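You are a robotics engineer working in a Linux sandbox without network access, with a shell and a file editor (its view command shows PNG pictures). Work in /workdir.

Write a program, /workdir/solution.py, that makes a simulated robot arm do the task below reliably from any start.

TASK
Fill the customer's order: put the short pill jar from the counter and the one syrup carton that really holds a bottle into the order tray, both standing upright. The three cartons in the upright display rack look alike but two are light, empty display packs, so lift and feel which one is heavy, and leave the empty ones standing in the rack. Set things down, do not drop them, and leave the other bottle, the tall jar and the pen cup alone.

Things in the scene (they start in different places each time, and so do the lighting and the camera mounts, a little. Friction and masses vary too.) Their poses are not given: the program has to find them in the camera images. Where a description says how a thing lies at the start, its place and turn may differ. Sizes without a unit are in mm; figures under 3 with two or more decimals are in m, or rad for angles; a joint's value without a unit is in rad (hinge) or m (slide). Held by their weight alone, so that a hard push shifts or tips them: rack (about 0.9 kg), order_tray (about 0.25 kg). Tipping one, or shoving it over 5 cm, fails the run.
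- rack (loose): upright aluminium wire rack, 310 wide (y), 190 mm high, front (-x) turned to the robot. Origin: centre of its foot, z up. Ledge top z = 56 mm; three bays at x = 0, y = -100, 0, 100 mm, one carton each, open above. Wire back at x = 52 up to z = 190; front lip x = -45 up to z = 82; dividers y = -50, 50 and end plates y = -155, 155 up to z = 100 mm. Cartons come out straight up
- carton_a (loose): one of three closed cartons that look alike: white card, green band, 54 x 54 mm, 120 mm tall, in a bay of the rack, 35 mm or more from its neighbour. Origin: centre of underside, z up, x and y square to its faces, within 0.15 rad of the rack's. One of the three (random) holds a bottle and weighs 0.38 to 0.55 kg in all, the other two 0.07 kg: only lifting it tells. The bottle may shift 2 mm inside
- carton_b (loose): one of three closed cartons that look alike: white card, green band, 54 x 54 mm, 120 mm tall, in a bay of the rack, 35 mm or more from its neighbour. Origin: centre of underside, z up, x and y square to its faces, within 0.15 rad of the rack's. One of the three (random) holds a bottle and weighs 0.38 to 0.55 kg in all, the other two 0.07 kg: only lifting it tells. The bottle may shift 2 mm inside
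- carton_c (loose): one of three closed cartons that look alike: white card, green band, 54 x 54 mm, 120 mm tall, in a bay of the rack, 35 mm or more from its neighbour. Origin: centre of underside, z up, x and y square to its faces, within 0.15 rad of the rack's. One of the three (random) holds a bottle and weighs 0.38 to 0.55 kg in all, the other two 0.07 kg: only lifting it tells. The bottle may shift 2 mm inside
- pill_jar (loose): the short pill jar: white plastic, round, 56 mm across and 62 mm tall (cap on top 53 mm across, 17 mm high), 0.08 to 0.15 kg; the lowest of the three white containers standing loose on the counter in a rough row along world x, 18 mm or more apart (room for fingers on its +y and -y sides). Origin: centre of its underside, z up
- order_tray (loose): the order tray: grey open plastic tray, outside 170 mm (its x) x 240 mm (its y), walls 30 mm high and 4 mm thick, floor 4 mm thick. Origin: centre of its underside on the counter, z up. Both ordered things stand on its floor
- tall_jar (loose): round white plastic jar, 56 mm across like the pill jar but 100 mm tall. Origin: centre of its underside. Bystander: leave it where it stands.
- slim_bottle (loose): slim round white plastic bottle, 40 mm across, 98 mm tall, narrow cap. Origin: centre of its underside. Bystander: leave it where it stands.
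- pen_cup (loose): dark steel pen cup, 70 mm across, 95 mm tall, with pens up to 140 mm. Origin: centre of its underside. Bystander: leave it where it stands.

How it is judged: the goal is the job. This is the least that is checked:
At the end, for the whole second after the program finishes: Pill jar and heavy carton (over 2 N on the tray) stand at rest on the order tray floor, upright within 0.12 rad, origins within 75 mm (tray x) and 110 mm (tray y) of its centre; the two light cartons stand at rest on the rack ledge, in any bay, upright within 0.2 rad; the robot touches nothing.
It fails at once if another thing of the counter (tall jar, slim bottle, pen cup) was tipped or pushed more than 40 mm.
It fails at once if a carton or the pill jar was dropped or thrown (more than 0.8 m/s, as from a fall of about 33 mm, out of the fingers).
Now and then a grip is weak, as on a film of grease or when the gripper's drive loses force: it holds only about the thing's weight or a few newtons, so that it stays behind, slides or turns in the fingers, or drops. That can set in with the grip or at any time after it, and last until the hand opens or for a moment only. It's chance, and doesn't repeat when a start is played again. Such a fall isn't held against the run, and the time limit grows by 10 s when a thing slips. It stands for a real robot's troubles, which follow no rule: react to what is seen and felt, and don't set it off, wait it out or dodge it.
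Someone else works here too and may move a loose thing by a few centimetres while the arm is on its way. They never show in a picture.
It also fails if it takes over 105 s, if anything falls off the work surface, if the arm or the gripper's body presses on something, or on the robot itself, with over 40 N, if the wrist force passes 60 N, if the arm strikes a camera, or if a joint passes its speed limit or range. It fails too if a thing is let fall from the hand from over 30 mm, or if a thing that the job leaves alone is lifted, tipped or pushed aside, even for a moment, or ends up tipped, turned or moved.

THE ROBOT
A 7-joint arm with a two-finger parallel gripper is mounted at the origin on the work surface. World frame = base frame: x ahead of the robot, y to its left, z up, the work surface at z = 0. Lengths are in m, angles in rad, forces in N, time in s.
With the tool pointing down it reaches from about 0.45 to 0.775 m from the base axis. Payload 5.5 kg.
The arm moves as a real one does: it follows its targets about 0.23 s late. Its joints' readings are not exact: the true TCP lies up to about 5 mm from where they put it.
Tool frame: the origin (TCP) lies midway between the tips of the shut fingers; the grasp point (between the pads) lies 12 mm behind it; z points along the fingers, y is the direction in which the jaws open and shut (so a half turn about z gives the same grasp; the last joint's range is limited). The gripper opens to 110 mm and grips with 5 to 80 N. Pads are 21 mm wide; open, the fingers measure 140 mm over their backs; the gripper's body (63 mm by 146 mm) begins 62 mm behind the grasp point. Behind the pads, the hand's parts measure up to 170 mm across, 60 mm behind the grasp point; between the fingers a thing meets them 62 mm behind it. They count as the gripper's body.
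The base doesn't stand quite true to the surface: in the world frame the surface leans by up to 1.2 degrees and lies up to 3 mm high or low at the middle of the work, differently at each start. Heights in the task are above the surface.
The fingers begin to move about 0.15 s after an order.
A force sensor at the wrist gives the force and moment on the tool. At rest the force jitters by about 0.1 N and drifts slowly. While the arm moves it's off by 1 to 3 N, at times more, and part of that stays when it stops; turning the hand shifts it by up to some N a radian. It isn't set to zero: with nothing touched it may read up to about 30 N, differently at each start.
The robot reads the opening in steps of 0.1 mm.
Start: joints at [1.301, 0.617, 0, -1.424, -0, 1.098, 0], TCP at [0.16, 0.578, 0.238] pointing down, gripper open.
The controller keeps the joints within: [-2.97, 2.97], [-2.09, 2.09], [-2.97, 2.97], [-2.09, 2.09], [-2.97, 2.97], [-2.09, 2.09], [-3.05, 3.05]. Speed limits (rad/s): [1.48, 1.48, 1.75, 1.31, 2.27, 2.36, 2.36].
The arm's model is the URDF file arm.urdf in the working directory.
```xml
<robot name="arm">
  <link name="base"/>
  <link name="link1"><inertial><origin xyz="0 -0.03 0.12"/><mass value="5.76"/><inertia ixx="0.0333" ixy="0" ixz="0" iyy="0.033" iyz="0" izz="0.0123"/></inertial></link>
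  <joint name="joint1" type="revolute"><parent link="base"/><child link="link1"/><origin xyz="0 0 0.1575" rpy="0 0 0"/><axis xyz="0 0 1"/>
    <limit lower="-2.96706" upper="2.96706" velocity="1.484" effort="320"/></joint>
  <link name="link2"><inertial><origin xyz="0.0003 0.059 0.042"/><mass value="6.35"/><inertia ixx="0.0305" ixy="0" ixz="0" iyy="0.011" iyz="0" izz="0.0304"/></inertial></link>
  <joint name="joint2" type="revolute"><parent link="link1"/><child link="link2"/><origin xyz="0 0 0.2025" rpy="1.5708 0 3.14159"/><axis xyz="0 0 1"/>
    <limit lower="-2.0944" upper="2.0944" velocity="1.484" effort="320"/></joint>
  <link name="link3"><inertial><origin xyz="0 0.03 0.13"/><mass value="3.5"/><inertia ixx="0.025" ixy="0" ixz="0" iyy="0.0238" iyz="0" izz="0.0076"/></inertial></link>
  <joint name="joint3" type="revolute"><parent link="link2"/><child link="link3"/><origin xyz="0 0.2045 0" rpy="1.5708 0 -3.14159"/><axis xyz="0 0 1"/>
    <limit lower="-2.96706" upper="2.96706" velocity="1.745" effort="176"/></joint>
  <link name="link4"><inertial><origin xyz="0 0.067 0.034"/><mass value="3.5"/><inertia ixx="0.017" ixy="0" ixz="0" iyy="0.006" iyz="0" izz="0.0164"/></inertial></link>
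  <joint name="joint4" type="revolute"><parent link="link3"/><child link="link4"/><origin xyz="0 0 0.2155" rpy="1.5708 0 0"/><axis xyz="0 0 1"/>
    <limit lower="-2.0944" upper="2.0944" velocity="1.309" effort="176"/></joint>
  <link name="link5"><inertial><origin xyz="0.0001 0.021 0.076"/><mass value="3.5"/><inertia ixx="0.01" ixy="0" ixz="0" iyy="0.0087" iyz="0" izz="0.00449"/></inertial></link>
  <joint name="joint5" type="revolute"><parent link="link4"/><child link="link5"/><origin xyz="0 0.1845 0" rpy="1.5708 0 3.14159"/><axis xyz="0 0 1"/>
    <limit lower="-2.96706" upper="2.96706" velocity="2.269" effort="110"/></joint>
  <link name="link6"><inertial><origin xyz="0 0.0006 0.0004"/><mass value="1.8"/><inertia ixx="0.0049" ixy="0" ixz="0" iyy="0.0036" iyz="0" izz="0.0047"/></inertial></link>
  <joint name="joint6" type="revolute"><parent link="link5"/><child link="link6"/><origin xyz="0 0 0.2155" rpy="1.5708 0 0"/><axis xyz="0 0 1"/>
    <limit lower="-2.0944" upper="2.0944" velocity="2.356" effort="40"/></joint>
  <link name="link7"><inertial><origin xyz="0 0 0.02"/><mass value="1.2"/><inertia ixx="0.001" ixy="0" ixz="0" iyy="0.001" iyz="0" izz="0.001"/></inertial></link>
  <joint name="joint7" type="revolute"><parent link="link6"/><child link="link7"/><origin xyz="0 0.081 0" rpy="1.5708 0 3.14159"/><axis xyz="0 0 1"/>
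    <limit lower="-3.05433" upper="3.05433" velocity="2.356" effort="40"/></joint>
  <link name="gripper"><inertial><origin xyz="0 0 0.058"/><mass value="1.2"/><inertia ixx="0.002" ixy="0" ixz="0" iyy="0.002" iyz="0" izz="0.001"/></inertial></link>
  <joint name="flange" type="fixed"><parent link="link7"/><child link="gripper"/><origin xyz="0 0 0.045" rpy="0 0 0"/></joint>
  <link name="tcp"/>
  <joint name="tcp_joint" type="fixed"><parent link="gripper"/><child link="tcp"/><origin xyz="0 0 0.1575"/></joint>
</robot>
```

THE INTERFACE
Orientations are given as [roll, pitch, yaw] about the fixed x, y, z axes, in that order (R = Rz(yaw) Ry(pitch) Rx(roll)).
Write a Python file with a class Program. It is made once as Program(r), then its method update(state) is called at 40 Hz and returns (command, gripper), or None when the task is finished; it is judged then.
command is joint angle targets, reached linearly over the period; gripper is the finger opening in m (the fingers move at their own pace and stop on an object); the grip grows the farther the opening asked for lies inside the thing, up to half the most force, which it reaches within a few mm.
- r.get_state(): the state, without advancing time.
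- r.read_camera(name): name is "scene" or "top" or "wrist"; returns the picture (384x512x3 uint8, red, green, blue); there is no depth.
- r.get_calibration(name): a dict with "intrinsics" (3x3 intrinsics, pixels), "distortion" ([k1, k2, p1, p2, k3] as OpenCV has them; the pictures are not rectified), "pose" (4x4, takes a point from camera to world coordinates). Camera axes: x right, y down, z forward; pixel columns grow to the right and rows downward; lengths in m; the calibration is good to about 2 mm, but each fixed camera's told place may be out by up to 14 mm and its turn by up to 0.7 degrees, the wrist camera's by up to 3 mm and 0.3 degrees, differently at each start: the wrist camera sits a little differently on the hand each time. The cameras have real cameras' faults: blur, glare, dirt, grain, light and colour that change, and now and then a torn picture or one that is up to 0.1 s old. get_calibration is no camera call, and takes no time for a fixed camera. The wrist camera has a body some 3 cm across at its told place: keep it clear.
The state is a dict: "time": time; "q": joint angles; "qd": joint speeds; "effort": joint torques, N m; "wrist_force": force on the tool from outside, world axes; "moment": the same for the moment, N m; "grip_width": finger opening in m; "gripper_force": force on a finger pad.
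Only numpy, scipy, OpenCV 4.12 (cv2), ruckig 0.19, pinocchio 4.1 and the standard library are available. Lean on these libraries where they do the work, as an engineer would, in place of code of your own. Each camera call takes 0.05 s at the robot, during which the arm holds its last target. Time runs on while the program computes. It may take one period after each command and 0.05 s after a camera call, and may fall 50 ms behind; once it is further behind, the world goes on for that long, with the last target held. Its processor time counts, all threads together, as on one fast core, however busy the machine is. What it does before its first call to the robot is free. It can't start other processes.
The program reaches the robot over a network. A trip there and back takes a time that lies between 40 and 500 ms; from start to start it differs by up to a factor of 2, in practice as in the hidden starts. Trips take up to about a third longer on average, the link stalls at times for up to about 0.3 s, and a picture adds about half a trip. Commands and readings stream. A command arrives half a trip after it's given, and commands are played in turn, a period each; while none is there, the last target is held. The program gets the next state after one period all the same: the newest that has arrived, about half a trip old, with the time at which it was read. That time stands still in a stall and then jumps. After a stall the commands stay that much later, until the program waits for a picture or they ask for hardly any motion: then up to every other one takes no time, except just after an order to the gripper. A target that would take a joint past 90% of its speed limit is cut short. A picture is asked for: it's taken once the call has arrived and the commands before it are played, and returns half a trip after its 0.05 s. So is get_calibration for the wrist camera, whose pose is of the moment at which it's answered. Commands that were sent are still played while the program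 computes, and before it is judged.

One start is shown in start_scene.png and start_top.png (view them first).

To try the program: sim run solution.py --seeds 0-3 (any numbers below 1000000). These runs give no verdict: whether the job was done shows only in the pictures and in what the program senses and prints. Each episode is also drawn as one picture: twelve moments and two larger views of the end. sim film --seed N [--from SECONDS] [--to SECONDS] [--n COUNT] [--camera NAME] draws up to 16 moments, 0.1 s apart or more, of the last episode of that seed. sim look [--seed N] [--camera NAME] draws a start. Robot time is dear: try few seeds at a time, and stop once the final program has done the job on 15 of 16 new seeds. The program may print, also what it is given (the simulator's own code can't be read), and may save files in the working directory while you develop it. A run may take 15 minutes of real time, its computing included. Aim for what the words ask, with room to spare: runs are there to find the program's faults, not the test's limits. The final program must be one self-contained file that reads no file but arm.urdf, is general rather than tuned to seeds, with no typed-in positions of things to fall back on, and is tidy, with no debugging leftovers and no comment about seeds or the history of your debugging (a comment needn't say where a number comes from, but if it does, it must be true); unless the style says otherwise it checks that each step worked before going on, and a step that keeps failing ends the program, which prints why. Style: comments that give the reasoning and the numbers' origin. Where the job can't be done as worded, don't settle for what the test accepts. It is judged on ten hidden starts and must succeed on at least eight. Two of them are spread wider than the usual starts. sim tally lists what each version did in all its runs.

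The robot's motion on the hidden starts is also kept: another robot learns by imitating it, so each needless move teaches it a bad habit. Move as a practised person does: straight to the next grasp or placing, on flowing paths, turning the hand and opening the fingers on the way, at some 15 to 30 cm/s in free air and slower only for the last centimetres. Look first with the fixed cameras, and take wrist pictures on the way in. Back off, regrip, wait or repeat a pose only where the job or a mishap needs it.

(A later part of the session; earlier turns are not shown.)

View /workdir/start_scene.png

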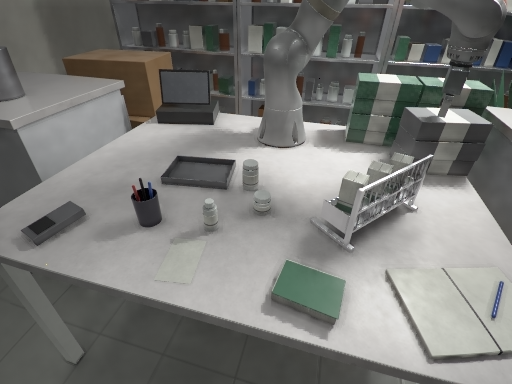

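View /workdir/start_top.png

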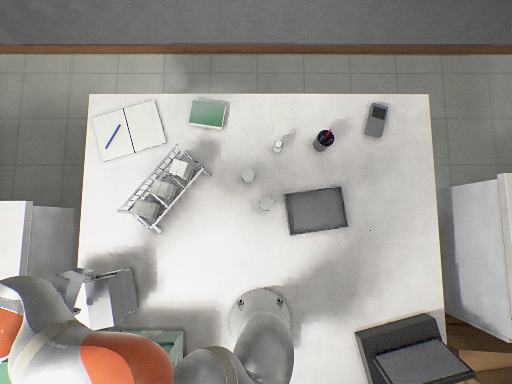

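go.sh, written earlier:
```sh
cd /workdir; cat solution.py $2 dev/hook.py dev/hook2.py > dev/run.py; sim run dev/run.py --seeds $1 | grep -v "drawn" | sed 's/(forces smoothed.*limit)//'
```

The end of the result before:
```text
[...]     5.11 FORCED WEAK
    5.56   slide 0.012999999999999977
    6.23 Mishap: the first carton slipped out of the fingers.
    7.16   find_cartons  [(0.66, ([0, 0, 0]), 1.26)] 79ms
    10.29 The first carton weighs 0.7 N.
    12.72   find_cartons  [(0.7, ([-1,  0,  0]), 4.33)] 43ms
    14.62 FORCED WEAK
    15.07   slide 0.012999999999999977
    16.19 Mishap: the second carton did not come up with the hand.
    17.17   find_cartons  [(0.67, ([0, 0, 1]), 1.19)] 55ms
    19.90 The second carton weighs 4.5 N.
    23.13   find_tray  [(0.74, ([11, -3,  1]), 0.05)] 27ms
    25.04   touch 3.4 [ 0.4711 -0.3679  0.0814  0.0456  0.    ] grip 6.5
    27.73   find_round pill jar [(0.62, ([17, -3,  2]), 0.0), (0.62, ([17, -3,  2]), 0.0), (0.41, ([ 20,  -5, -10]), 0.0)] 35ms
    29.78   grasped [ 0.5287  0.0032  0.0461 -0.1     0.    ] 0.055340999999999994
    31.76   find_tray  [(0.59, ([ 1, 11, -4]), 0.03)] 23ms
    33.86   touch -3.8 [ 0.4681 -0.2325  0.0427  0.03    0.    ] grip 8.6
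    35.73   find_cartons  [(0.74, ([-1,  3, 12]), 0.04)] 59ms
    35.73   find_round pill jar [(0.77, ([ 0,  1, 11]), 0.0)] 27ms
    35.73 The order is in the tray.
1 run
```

```bash
cd /workdir && ls && cat dev/go.sh && sim tally | tail -30 && wc -l solution.py
```

```bash
cd /workdir && sed -n 1,480p solution.py
```

```bash
cd /workdir && sed -n 480,950p solution.py
```

```bash
cd /workdir && sed -n 950,1500p solution.py
```

```text
arm.urdf
data
dev
pics
solution.py
start_scene.png
start_top.png
cd /workdir; cat solution.py $2 dev/hook.py dev/hook2.py > dev/run.py; sim run dev/run.py --seeds $1 | grep -v "drawn" | sed 's/(forces smoothed.*limit)//'
versions 1-5: 23 runs
version 6, dev/run.py: 2 runs, on seeds 4-5; peak wrist force 27 N, highest fall 2 mm, largest shift of a thing to be left alone 759 mm
version 7, dev/run.py: 6 runs, on seeds 10-15; peak wrist force 32 N, highest fall 2 mm, largest shift of a thing to be left alone 794 mm
version 8, dev/run.py: 4 runs, on seeds 16-19; peak wrist force 25 N, highest fall 2 mm, largest shift of a thing to be left alone 670 mm
version 9, dev/run.py: 1 runs, on seeds 19; peak wrist force 6 N, highest fall 0 mm, largest shift of a thing to be left alone 187 mm
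version 10, dev/run.py: 1 runs, on seeds 19; peak wrist force 6 N, highest fall 55 mm, largest shift of a thing to be left alone 571 mm
version 11, dev/run.py: 1 runs, on seeds 19; peak wrist force 17 N, highest fall 39 mm, largest shift of a thing to be left alone 621 mm
version 12, dev/run.py: 1 runs, on seeds 19; peak wrist force 20 N, highest fall 82 mm, largest shift of a thing to be left alone 651 mm
version 13, dev/run.py: 3 runs, on seeds 19,23-24; peak wrist force 32 N, highest fall 106 mm, largest shift of a thing to be left alone 915 mm
version 14, dev/run.py: 3 runs, on seeds 20-22; peak wrist force 82 N, highest fall 160 mm, largest shift of a thing to be left alone 860 mm
version 15, dev/run.py: 1 runs, on seeds 25; peak wrist force 18 N, highest fall 2 mm, largest shift of a thing to be left alone 726 mm
version 16, dev/run.py: 1 runs, on seeds 20; peak wrist force 24 N, highest fall 89 mm, largest shift of a thing to be left alone 612 mm
version 17, dev/run.py: 1 runs, on seeds 16; peak wrist force 20 N, highest fall 2 mm, largest shift of a thing to be left alone 545 mm
The program as it stands hasn't run.
1424 solution.py
```

```text
"""Fill the order: the heavy syrup carton and the short pill jar go into the tray.

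The fixed cameras give the layout to a few centimetres. Every grasp and every
placing is then aimed from a wrist picture taken on the way in, which also
catches things that were moved meanwhile. White things on a white counter under
changing light leave edges as the only steady cue, so all vision matches edge
models of the known shapes. Cartons are weighed with the wrist sensor, and things
are lowered until it feels them stand. A thing that slips out of the fingers is
looked for, stood up again if it toppled, and brought to the tray.

Units: m, rad, N, s. Sizes are the task's unless a comment says otherwise.
A pose is [x, y, z, yaw, tilt] of the grasp point. With yaw = tilt = 0 the hand
points down, the jaws work along world y and the wrist camera is on the +x side;
tilt leans the hand towards that side, about the jaws' axis.
"""
import functools
import itertools
from collections import deque
from dataclasses import dataclass

import cv2
import numpy as np
import pinocchio as pin
import ruckig
from scipy.integrate import cumulative_trapezoid
from scipy.ndimage import gaussian_filter1d, maximum_filter1d
from scipy.optimize import minimize

cv2.setNumThreads(1)  # all threads' time is charged, so more of them gain nothing

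DT = 1 / 40
UP = np.array([0.0, 0.0, 1.0])

# ---- Things
CARTONS = ("first carton", "second carton", "third carton")
CONTAINERS = ("pill jar", "tall jar", "slim bottle")
CARTON_WIDTH, CARTON_HEIGHT = 0.054, 0.120
JAR_WIDTH, JAR_HEIGHT, CAP_HEIGHT = 0.056, 0.062, 0.017
LEDGE, BAYS = 0.056, (0.1, 0.0, -0.1)  # bays in the order met on the way to the tray
TRAY_HALF, TRAY_RIM, TRAY_WALL = np.array([0.085, 0.120]), 0.030, 0.004
PEN_TOP = 0.140
# Measured in wrist pictures: the caps' top faces, the labels' dark rings as shares of the
# height, and the heights of a carton's green band and of the dark line above it.
CAP_RADIUS, SLIM_CAP_RADIUS = 0.0258, 0.0125
LABEL = (0.25, 0.6)
BAND, STRIPE = (0.018, 0.040), 0.0495
ROUND = {  # radius, height, radius of the top
    "pill jar": (JAR_WIDTH / 2, JAR_HEIGHT, CAP_RADIUS), "tall jar": (JAR_WIDTH / 2, 0.100, CAP_RADIUS),
    "slim bottle": (0.020, 0.098, SLIM_CAP_RADIUS), "pen cup": (0.035, 0.095, 0.035)}

# ---- Hand
TIP = 0.012  # the TCP lies this far beyond the grasp point
FINGER = 0.015  # thickness: (140 - 110) / 2 mm
PAD_HALF, PAD_END = 0.0105, 0.013  # half width; half length, measured in pictures
OPEN = 0.076  # 10 mm either side of a thing, and 9 mm left in the 35 mm between cartons
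LET_GO = 0.068  # keeps the fingers off the tray's walls
CARTON_GRIP = 0.090  # grasp height: the hand's body then passes 16 mm over the wire back
JAR_GRIP = 0.044  # half the pad is on the jar's body, and the tips stay above the tray's rim
BEST_LEAN = 0.8  # for a lying thing: half of the quarter turn that stands it up

# ---- Forces
# Measured: the grip grows by 30 N for each mm that the opening asked for lies inside
# the thing, up to 40 N, at which the pads have given 0.3 mm on a carton, 0.5 mm on the jar.
FIRM, GRIP_STIFFNESS, CARTON_GIVE, JAR_GIVE = 40.0, 30e3, 0.0003, 0.0005
SQUEEZE = 0.006  # for a firm grip: enough to catch the jar by its cap, should it slide
# The arm was measured to press with some 25 N per mm and cannot be stopped within a
# millimetre over this link. So the grip is eased before any contact, and the pads
# (measured friction about 1) slide at 15 to 25 N instead.
EASY, EASY_PER_WEIGHT, EASY_MOST = 7.0, 1.8, 16.0
TOUCH = 5.0  # above the sensor's 3 N of error in motion, well below that sliding force
ORDER_TIME = 0.6  # for an order to the fingers to show in the readings: 0.15 s, a trip, and spare
NO_GRIP = 0.15  # empty pads read zero, and even a weak grip reads more
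HEAVY, UNSURE = 2.3, 0.6  # about midway between 0.7 N and 3.7 N; closer than this, weigh again
TEST_LIFT = 0.015  # plain to see in a picture, and harmless to fall from

# ---- Motion
FAST, APPROACH, SLOW, CREEP = 0.28, 0.18, 0.06, 0.022
ACCELERATION, JERK = 0.8, 6.0
LEAD = 0.09  # targets run this far ahead, to cancel most of the lag's measured 0.13 s tail
MARGIN = 0.02  # room kept in passing
OVER_JARS = 0.13  # the tallest container, 9 mm for the counter's lean, and that margin

# Edge matches were measured at 0.45 to 0.85 when true and mostly under 0.4 when false.
MATCH, CLEAR_MATCH = 0.4, 0.5


class Failure(Exception):
    """The job cannot go on; the message says why."""


class Mishap(Exception):
    """A step went wrong in a way that is worth another try."""


def rot_z(angle):
    return pin.rpy.rotate("z", float(angle))


def rot_y(angle):
    return pin.rpy.rotate("y", float(angle))


def wrap(angle, period):
    return (angle + period / 2) % period - period / 2


def level(vector):
    """Length in the plane of the counter."""
    return np.hypot(vector[..., 0], vector[..., 1])


def bearing(vector):
    return np.arctan2(vector[1], vector[0])


def grid(centre, reach, step):
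    """Level square grid of points about centre."""
    u = np.arange(-reach, reach + step / 2, step)
    x, y = np.meshgrid(u, u)
    return centre + np.c_[x.ravel(), y.ravel(), np.zeros(x.size)]


def first(option):
    return option[0]


# ======================================================================= Edge models
# A model has one row per edge point: place (3), tangent (3), polarity. Polarity is
# +1 if the picture is brighter to the tangent's left, -1 if darker, 0 if unknown,
# and GROOVE for a thin dark line.
GROOVE = 2


def line(a, b, n, polarity=0):
    a, b = np.array(a, float), np.array(b, float)
    u = (np.arange(n)[:, None] + 0.5) / n
    return np.c_[a + u * (b - a), np.tile((b - a) / np.linalg.norm(b - a), (n, 1)), np.full(n, polarity)]


def rectangle(hx, hy, z, n, polarity=0):
    c = [(hx, hy, z), (-hx, hy, z), (-hx, -hy, z), (hx, -hy, z)]
    return np.vstack([line(c[i - 1], c[i], n, polarity) for i in range(4)])


def arc(radius, z, n, polarity=0, middle=0.0, half=np.pi):
    a = middle + half * (2 * (np.arange(n) + 0.5) / n - 1)
    c, s = np.cos(a), np.sin(a)
    return np.c_[radius * c, radius * s, np.full(n, z), -s, c, np.zeros(n), np.full(n, polarity)]


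def shifted(model, offset):
    return model + np.r_[offset, np.zeros(4)]


def turned(model, turn):
    return np.c_[model[:, :3] @ turn.T, model[:, 3:6] @ turn.T, model[:, 6]]


def rack_from_above():
    """Top rail, front lip, dividers and end plates, and a bright patch for each carton."""
    return np.vstack(
        [line((0.052, -0.155, 0.19), (0.052, 0.155, 0.19), 12),
         line((-0.045, -0.155, 0.082), (-0.045, 0.155, 0.082), 10)]
        + [line((-0.045, y, 0.1), (0.05, y, 0.1), 3) for y in (-0.155, -0.05, 0.05, 0.155)]
        + [shifted(arc(0.030, LEDGE + CARTON_HEIGHT, 8, 1), (0, y, 0)) for y in BAYS])


def rack_from_behind():
    """The wire back's posts and three rails (the lower two measured in pictures)."""
    return np.vstack(
        [line((0.052, -0.155, z), (0.052, 0.155, z), 10) for z in (0.19, 0.118, LEDGE)]
        + [line((0.052, y, 0.01), (0.052, y, 0.19), 8) for y in (-0.155, 0.155)])


def tray_rim(n):
    """The rim's outer edge: the grey tray is darker than the counter."""
    return rectangle(*TRAY_HALF, TRAY_RIM, n, -1)


def carton_top(n):
    """Top face, about its own centre. The flaps' dark seam shows in any light, while
    the outline can fade against the counter, so the seam gets twice a side's points."""
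    h = CARTON_WIDTH / 2
    return np.vstack([rectangle(h, h, 0, n), line((0, -h, 0), (0, h, 0), 2 * n, GROOVE)])


def carton_in_hand():
    """The part of the top that the hand's body leaves in sight, with the flaps' fold
    lines (3 mm inside the outline, measured in pictures), and the front face's edges."""
    h, fold = CARTON_WIDTH / 2, CARTON_WIDTH / 2 - 0.003
    edges = [line((h, -h, 0), (h, h, 0), 24), line((fold, -fold, 0), (fold, fold, 0), 12, GROOVE),
             line((0, -h, 0), (0, h, 0), 8, GROOVE)]
    for side in (-1, 1):
        edges += [line((0.004, side * h, 0), (h, side * h, 0), 16),
                  line((0.004, side * fold, 0), (fold, side * fold, 0), 6, GROOVE),
                  line((h, side * h, 0), (h, side * h, -0.02), 6)]
    return np.vstack(edges)


def carton_side():
    """The -x face, which is up when the carton lies, about the carton's middle. The
    band is near the foot, so it tells which end is which."""
    h, z = CARTON_WIDTH / 2, CARTON_HEIGHT / 2
    across = [(0.0, 0), (BAND[0], 1), (BAND[1], -1), (STRIPE, GROOVE), (CARTON_HEIGHT, 0)]
    return np.vstack([line((-h, -h, at - z), (-h, h, at - z), 12, polarity) for at, polarity in across]
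                     + [line((-h, y, -z), (-h, y, z), 18) for y in (-h, h)])


def jar_side():
    """The pill jar's -x half, which is up when it lies, about its middle. The ends differ
    only a little, so every ring measured in pictures is used: the label's two edges, the
    dark stripe on it, and the narrower gap under the cap."""
    r, cap, z = JAR_WIDTH / 2, CAP_RADIUS + 0.0005, JAR_HEIGHT / 2
    rings = [(r, 0.0, 0), (r, 0.0083, 0), (r, 0.0123, -1), (r, 0.0173, 1), (r, 0.032, 0),
             (cap, 0.0435, -1), (cap, 0.0468, 1), (CAP_RADIUS, JAR_HEIGHT, 0)]
    flanks = [(r, 0.002, 0.040, 10), (cap, 0.047, 0.061, 6)]
    return np.vstack([arc(radius, at - z, 12, polarity, np.pi, 1.1) for radius, at, polarity in rings]
                     + [line((0, side * y, low - z), (0, side * y, high - z), n)
                        for y, low, high, n in flanks for side in (-1, 1)])


def jar_in_hand():
    """The cap's top, about its centre, with the gap under the cap and the label's rings."""
    return np.vstack(
        [arc(CAP_RADIUS, 0, 40, 0, 0.0, 1.7), arc(CAP_RADIUS + 0.0005, -CAP_HEIGHT, 24, GROOVE, 0.0, 1.0)]
        + [arc(JAR_WIDTH / 2, (share - 1) * JAR_HEIGHT, 10, GROOVE, 0.0, 0.9) for share in LABEL])


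def round_from_above(name):
    _, height, top = ROUND[name]
    return arc(top, height, 20, -1 if name == "pen cup" else 1)


def round_from_side(name, towards_eye):
    """Top, the gap under the cap, the label's stripe, the foot and both flanks."""
    radius, height, top = ROUND[name]
    front = bearing(towards_eye)
    flanks = [radius * rot_z(front + side)[:, 0] for side in (-np.pi / 2, np.pi / 2)]
    rings = ((top, height - CAP_HEIGHT, GROOVE), (radius, LABEL[0] * height, GROOVE), (radius, 0.0, 0))
    return np.vstack([arc(top, height, 16)] + [arc(r, z, 8, kind, front, 1.1) for r, z, kind in rings]
                     + [line(f, f + (height - 0.02) * UP, int(height / 0.012)) for f in flanks])


def finger_edges(opening):
    """The pads' and fingertips' outlines as the wrist camera sees them, in the hand's frame."""
    edges = []
    for side in (-1, 1):
        inner, outer = side * opening / 2, side * (opening / 2 + FINGER)
        pad = [(x * PAD_HALF, inner, z * PAD_END) for x, z in ((1, 1), (1, -1), (-1, -1), (-1, 1))]
        edges += [line(pad[i - 1], pad[i], 8) for i in (1, 2, 3)]
        edges += [line(pad[1], (PAD_HALF, outer, -PAD_END), 8)]
    return np.vstack(edges)


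# ======================================================================= Vision

class View:
    """One picture as a field of edge directions, and the camera that took it."""

    def __init__(self, picture, calibration, pose, smoothing):
        K = calibration["intrinsics"]
        grey = cv2.cvtColor(picture, cv2.COLOR_RGB2GRAY)
        if np.any(calibration["distortion"]):
            grey = cv2.undistort(grey, K, calibration["distortion"])
        # In log brightness an edge is as strong in shadow as in light; the offset
        # keeps the grain of the darkest parts down.
        self.grey = cv2.GaussianBlur(np.log(grey.astype(np.float32) + 20), (0, 0), smoothing)
        gx, gy = (cv2.Sobel(self.grey, cv2.CV_32F, *d, scale=1 / 8) for d in ((1, 0), (0, 1)))
        self.slope = cv2.magnitude(gx, gy) + 1e-6
        # Most of a picture is plain, so the median slope measures the grain. Edges
        # well above it all count about 1: a faint rim weighs as much as a hard shadow.
        self.grain = max(3 * float(np.median(self.slope[::4, ::4])), 0.003)
        gain = 1 / (self.slope + self.grain)
        # The doubled angle ignores polarity, and averages to zero in clutter.
        self.steps = cv2.merge([(gx * gx - gy * gy) * gain / self.slope, 2 * gx * gy * gain / self.slope,
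                                gx * gain, gy * gain])
        self.in_sight = np.ones(grey.shape, np.float32)
        self.eye, self.A = pose[:3, 3].copy(), K @ pose[:3, :3].T
        self.layers = {}

    @functools.cached_property
    def grooves(self):
        """Like steps, for thin dark lines. Black-hat filtering answers to those but not
        to steps, and the brightness curves most across them."""
        xx, yy, xy = (cv2.Sobel(self.grey, cv2.CV_32F, *d) for d in ((2, 0), (0, 2), (1, 1)))
        depth = cv2.morphologyEx(self.grey, cv2.MORPH_BLACKHAT, np.ones((5, 5), np.uint8))
        depth = np.where(xx + yy > 0, depth, 0)
        gain = 1.5 * depth / (depth + 3 * self.grain) / (cv2.magnitude(xx - yy, 2 * xy) + 1e-6)
        return cv2.merge([(xx - yy) * gain, 2 * xy * gain])

    def project(self, points):
        h = (points - self.eye) @ self.A.T
        return h[..., :2] / h[..., 2:]

    def layer(self, groove, blur):
        """A field, blurred for a search on a grid, or (blur None) peaked for a fit."""
        if (groove, blur) not in self.layers:
            weight = self.in_sight if blur else self.in_sight * np.sqrt(1 + self.slope / self.grain)
            field = (self.grooves if groove else self.steps) * weight[..., None]
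            self.layers[groove, blur] = cv2.GaussianBlur(field, (0, 0), blur or 0.8)
        return self.layers[groove, blur]

    def match(self, model, places, turn, blur):
        """Mean agreement (about 1 at best) of the turned model with the picture, at each place."""
        places = np.atleast_2d(places)
        points, polarity = model[:, :3] @ turn.T, model[:, 6]
        middle = places.mean(0) + points
        along = self.project(middle + 1e-3 * model[:, 3:6] @ turn.T) - self.project(middle)
        a = np.arctan2(along[:, 1], along[:, 0])
        plain = np.where(np.abs(polarity) == 1, 0.5, 1.0)
        wanted = np.array([-plain * np.cos(2 * a), -plain * np.sin(2 * a),
                           polarity / 2 * np.sin(a), -polarity / 2 * np.cos(a)], np.float32).T
        hp = (self.A @ points.T).astype(np.float32)
        hc = (self.A @ (places - self.eye).T).astype(np.float32)
        total = 0
        for groove in (False, True):
            rows = (polarity == GROOVE) == groove
            if rows.any():
                u, v, w = (hc[i][:, None] + hp[i, rows] for i in range(3))
                seen = cv2.remap(self.layer(groove, blur), u / w, v / w, cv2.INTER_LINEAR)
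                total = total + seen.reshape(len(places), -1) @ wanted[rows, :seen.shape[2]].ravel()
        return total / len(model)

    def search(self, model, places, yaws, blur, count=1, apart=0.04):
        """The best (score, place, yaw) on a grid, count of them, well apart."""
        blocks = np.array_split(places, len(places) // 4000 + 1)  # cv2.remap's size is limited
        scores = np.array([np.concatenate([self.match(model, b, rot_z(a), blur) for b in blocks])
                           for a in yaws])
        best, found = scores.max(0), []
        for _ in range(count):
            i = best.argmax()
            found.append((float(best[i]), places[i], yaws[scores[:, i].argmax()]))
            best[level(places - places[i]) < apart] = -1
        return found

    def fit(self, model, place, yaw, turns=True):
        """Refine a match, its distance included: that follows from the apparent size.
        Returns (quality, place, yaw)."""
        ray = place + rot_z(yaw) @ model[:, :3].mean(0) - self.eye
        ray /= abs(ray[2])

        def pose(x):  # one unit of each unknown moves the outline by about a millimetre
            return place + 1e-3 * (np.r_[x[:2], 0] + 4 * x[2] * ray), yaw + (0.02 * x[3] if turns else 0)

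        def cost(x):
            p, a = pose(x)
            return -self.match(model, p, rot_z(a), None)[0]

        simplex = np.eye(5, 4, -1) if turns else np.eye(4, 3, -1)
        options = {"initial_simplex": simplex, "xatol": 0.08, "fatol": 1, "maxfev": 120}
        p, a = pose(minimize(cost, simplex[0], method="Nelder-Mead", options=options).x)
        return self.quality(model, p, rot_z(a)), p, a

    def quality(self, model, place, turn):
        """Agreement per point in sight; a model with under 60% in sight is marked down."""
        pixels = self.project(place + model[:, :3] @ turn.T).astype(np.float32)
        share = cv2.remap(self.in_sight, pixels[None], None, cv2.INTER_NEAREST).mean()
        return float(self.match(model, place, turn, 0.8)[0] / max(share, 0.6))


class WristView(View):
    """A wrist picture, in which the hand's own parts can be left out of the matching."""

    def __init__(self, picture, calibration, hand, mount, opening):
        super().__init__(picture, calibration, hand @ mount, 1.0)
        self.origin, self.turn, self.opening = hand[:3, 3], hand[:3, :3], opening

    def hide(self, part):
        self.hide_points(self.origin + part @ self.turn.T)

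    def hide_points(self, points):
        hull = cv2.convexHull(np.round(self.project(points)).astype(np.int32))
        cv2.fillConvexPoly(self.in_sight, hull, 0)
        cv2.polylines(self.in_sight, [hull], True, 0, 7)
        self.layers.clear()

    def hide_body(self):
        self.hide(box_points((0, 0.021), (-0.07, 0.07), (0.06, 0.06), 1))  # its edge, measured in pictures

    def hide_fingers(self):
        for finger in finger_points(self.opening, 0.06):
            self.hide(finger)

    def mount_error(self):
        """The camera sits up to 3 mm from its told place, and the fingers in the picture
        show where. Returns that shift in the hand's frame, or None if they are unclear."""
        model, found = finger_edges(self.opening), self.origin
        cube = np.array(list(itertools.product(range(-5, 6), repeat=3)))
        for step, blur in ((0.001, 1.5), (0.0002, None)):
            places = found + step * cube
            found = places[self.match(model, places, self.turn, blur).argmax()]
        if self.quality(model, found, self.turn) < MATCH:
            return None
        return self.turn.T @ (self.origin - found)


def share_out(options):
    """Name -> place: the best choice from each thing's (score, place) options in which
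    no two things stand in one place. Both jars' caps look the same from above."""
    for choice in sorted(itertools.product(*options.values()), key=lambda c: -sum(map(first, c))):
        places = [place for _, place in choice if place is not None]
        if all(level(a - b) > 0.05 for a, b in itertools.combinations(places, 2)):
            return {name: place for name, (_, place) in zip(options, choice) if place is not None}
    raise Mishap("the jars cannot be told apart")


def counter(step):
    """Grid on the counter in front of the arm, to a little beyond its reach."""
    points = grid(np.zeros(3), 0.85, step)
    return points[(level(points) > 0.35) & (level(points) < 0.85) & (points[:, 0] > 0.2)]


def survey(top, side):
    """Name -> (place, yaw) of everything, from the two fixed cameras.

    Places are all the top camera's, so that they share one calibration error. The side
    camera only votes: it tells the rack from other clutter and one jar from the other.
    """
    def locate(name, above, aside, yaws, count):
        options = []
        for _, p, a in top.search(above, counter(0.014), yaws, 1.8, count):
            score, p, a = top.search(above, grid(p, 0.012, 0.003), a + np.linspace(-0.08, 0.08, 7), 0.8)[0]
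            # The two cameras' errors add up to some 45 mm on the counter.
            vote, there, _ = side.search(aside, grid(p, 0.045, 0.005), [a - 0.03, a, a + 0.03], 1.0)[0]
            options.append((score + vote, p, a, there - p))
        score, p, a, gap = max(options, key=first)
        if score < 0.65:  # true matches were measured at 0.8 and more
            raise Mishap(f"the fixed cameras do not show the {name}")
        return p, a, gap

    tray, tray_yaw, tray_gap = locate("tray", tray_rim(6), tray_rim(10), np.arange(-1.57, 1.57, 0.12), 2)
    rack, rack_yaw, rack_gap = locate("rack", rack_from_above(), rack_from_behind(),
                                      np.arange(-0.8, 1.7, 0.12), 4)
    layout = {"tray": (tray, tray_yaw), "rack": (rack, rack_yaw)}
    # Cartons were seen turned by up to 0.55 rad in their bays, so each turn is measured.
    square = rectangle(CARTON_WIDTH / 2, CARTON_WIDTH / 2, CARTON_HEIGHT, 6, 1)
    for name, y in zip(CARTONS, BAYS):
        bay = rack + rot_z(rack_yaw) @ [0, y, LEDGE]
        yaws = rack_yaw + np.arange(-0.66, 0.7, 0.06)
        layout[name] = (bay, top.search(square, grid(bay, 0.006, 0.003), yaws, 0.8)[0][2])

    def outside(places):  # of the rack with its feet, and of the tray
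        for centre, yaw, half in ((rack, rack_yaw, (0.095, 0.175)), (tray, tray_yaw, TRAY_HALF + 0.015)):
            places = places[np.any(np.abs((places - centre) @ rot_z(yaw))[:, :2] > half, axis=1)]
        return places

    cup = top.search(round_from_above("pen cup"), outside(counter(0.007)), [0.0], 1.0)[0][1]
    layout["pen cup"] = (cup, 0.0)
    # The row of containers runs along x, between rack and tray.
    row = outside(counter(0.004))
    between = np.abs(row[:, 1] - (rack[1] + tray[1]) / 2) < abs(rack[1] - tray[1]) / 2 + 0.02
    row = row[between & (level(row - cup) > 0.07)]
    options = {name: [] for name in CONTAINERS}
    for name in CONTAINERS:
        for score, p, _ in top.search(round_from_above(name), row, [0.0], 0.6, 8, 0.02):
            near = grid(p + (tray_gap + rack_gap) / 2, 0.018, 0.003)
            vote = side.search(round_from_side(name, side.eye - p), near, [0.0], 0.6)[0][0]
            options[name].append((score + vote, p))
    return layout | {name: (place, 0.0) for name, place in share_out(options).items()}


# The finders below work in wrist pictures. Each looks within reach of a place and at
# about its height, and returns a list of (quality, place, yaw).

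def find_cartons(view, near, reach, yaw=None):
    """Standing cartons, by their tops. With a yaw, only those about square to it."""
    top, found = CARTON_HEIGHT * UP, []
    yaws = np.arange(0, np.pi, 0.1)
    if yaw is not None:
        yaws = yaw + yaws[np.abs(wrap(yaws, np.pi / 2)) < 0.37]
    # Blurring takes more from the thin seam than from the outline, so here it counts twice.
    rough = np.vstack([carton_top(6), carton_top(6)[-12:]])
    for _, p, a in view.search(rough, grid(near + top, reach, 0.004), yaws, 3.0, 8, 0.015):
        score, p, a = view.search(carton_top(10), grid(p, 0.0045, 0.0015),
                                  a + np.linspace(-0.08, 0.08, 5), 1.5)[0]
        if score > 0.6 * MATCH:
            score, p, a = view.fit(carton_top(16), p, a)
            # The rack's wires can mimic a top with up to 0.42.
            if score > MATCH + 0.07 and abs((p - top - near)[2]) < 0.025:
                found.append((score, p - top, a))
```

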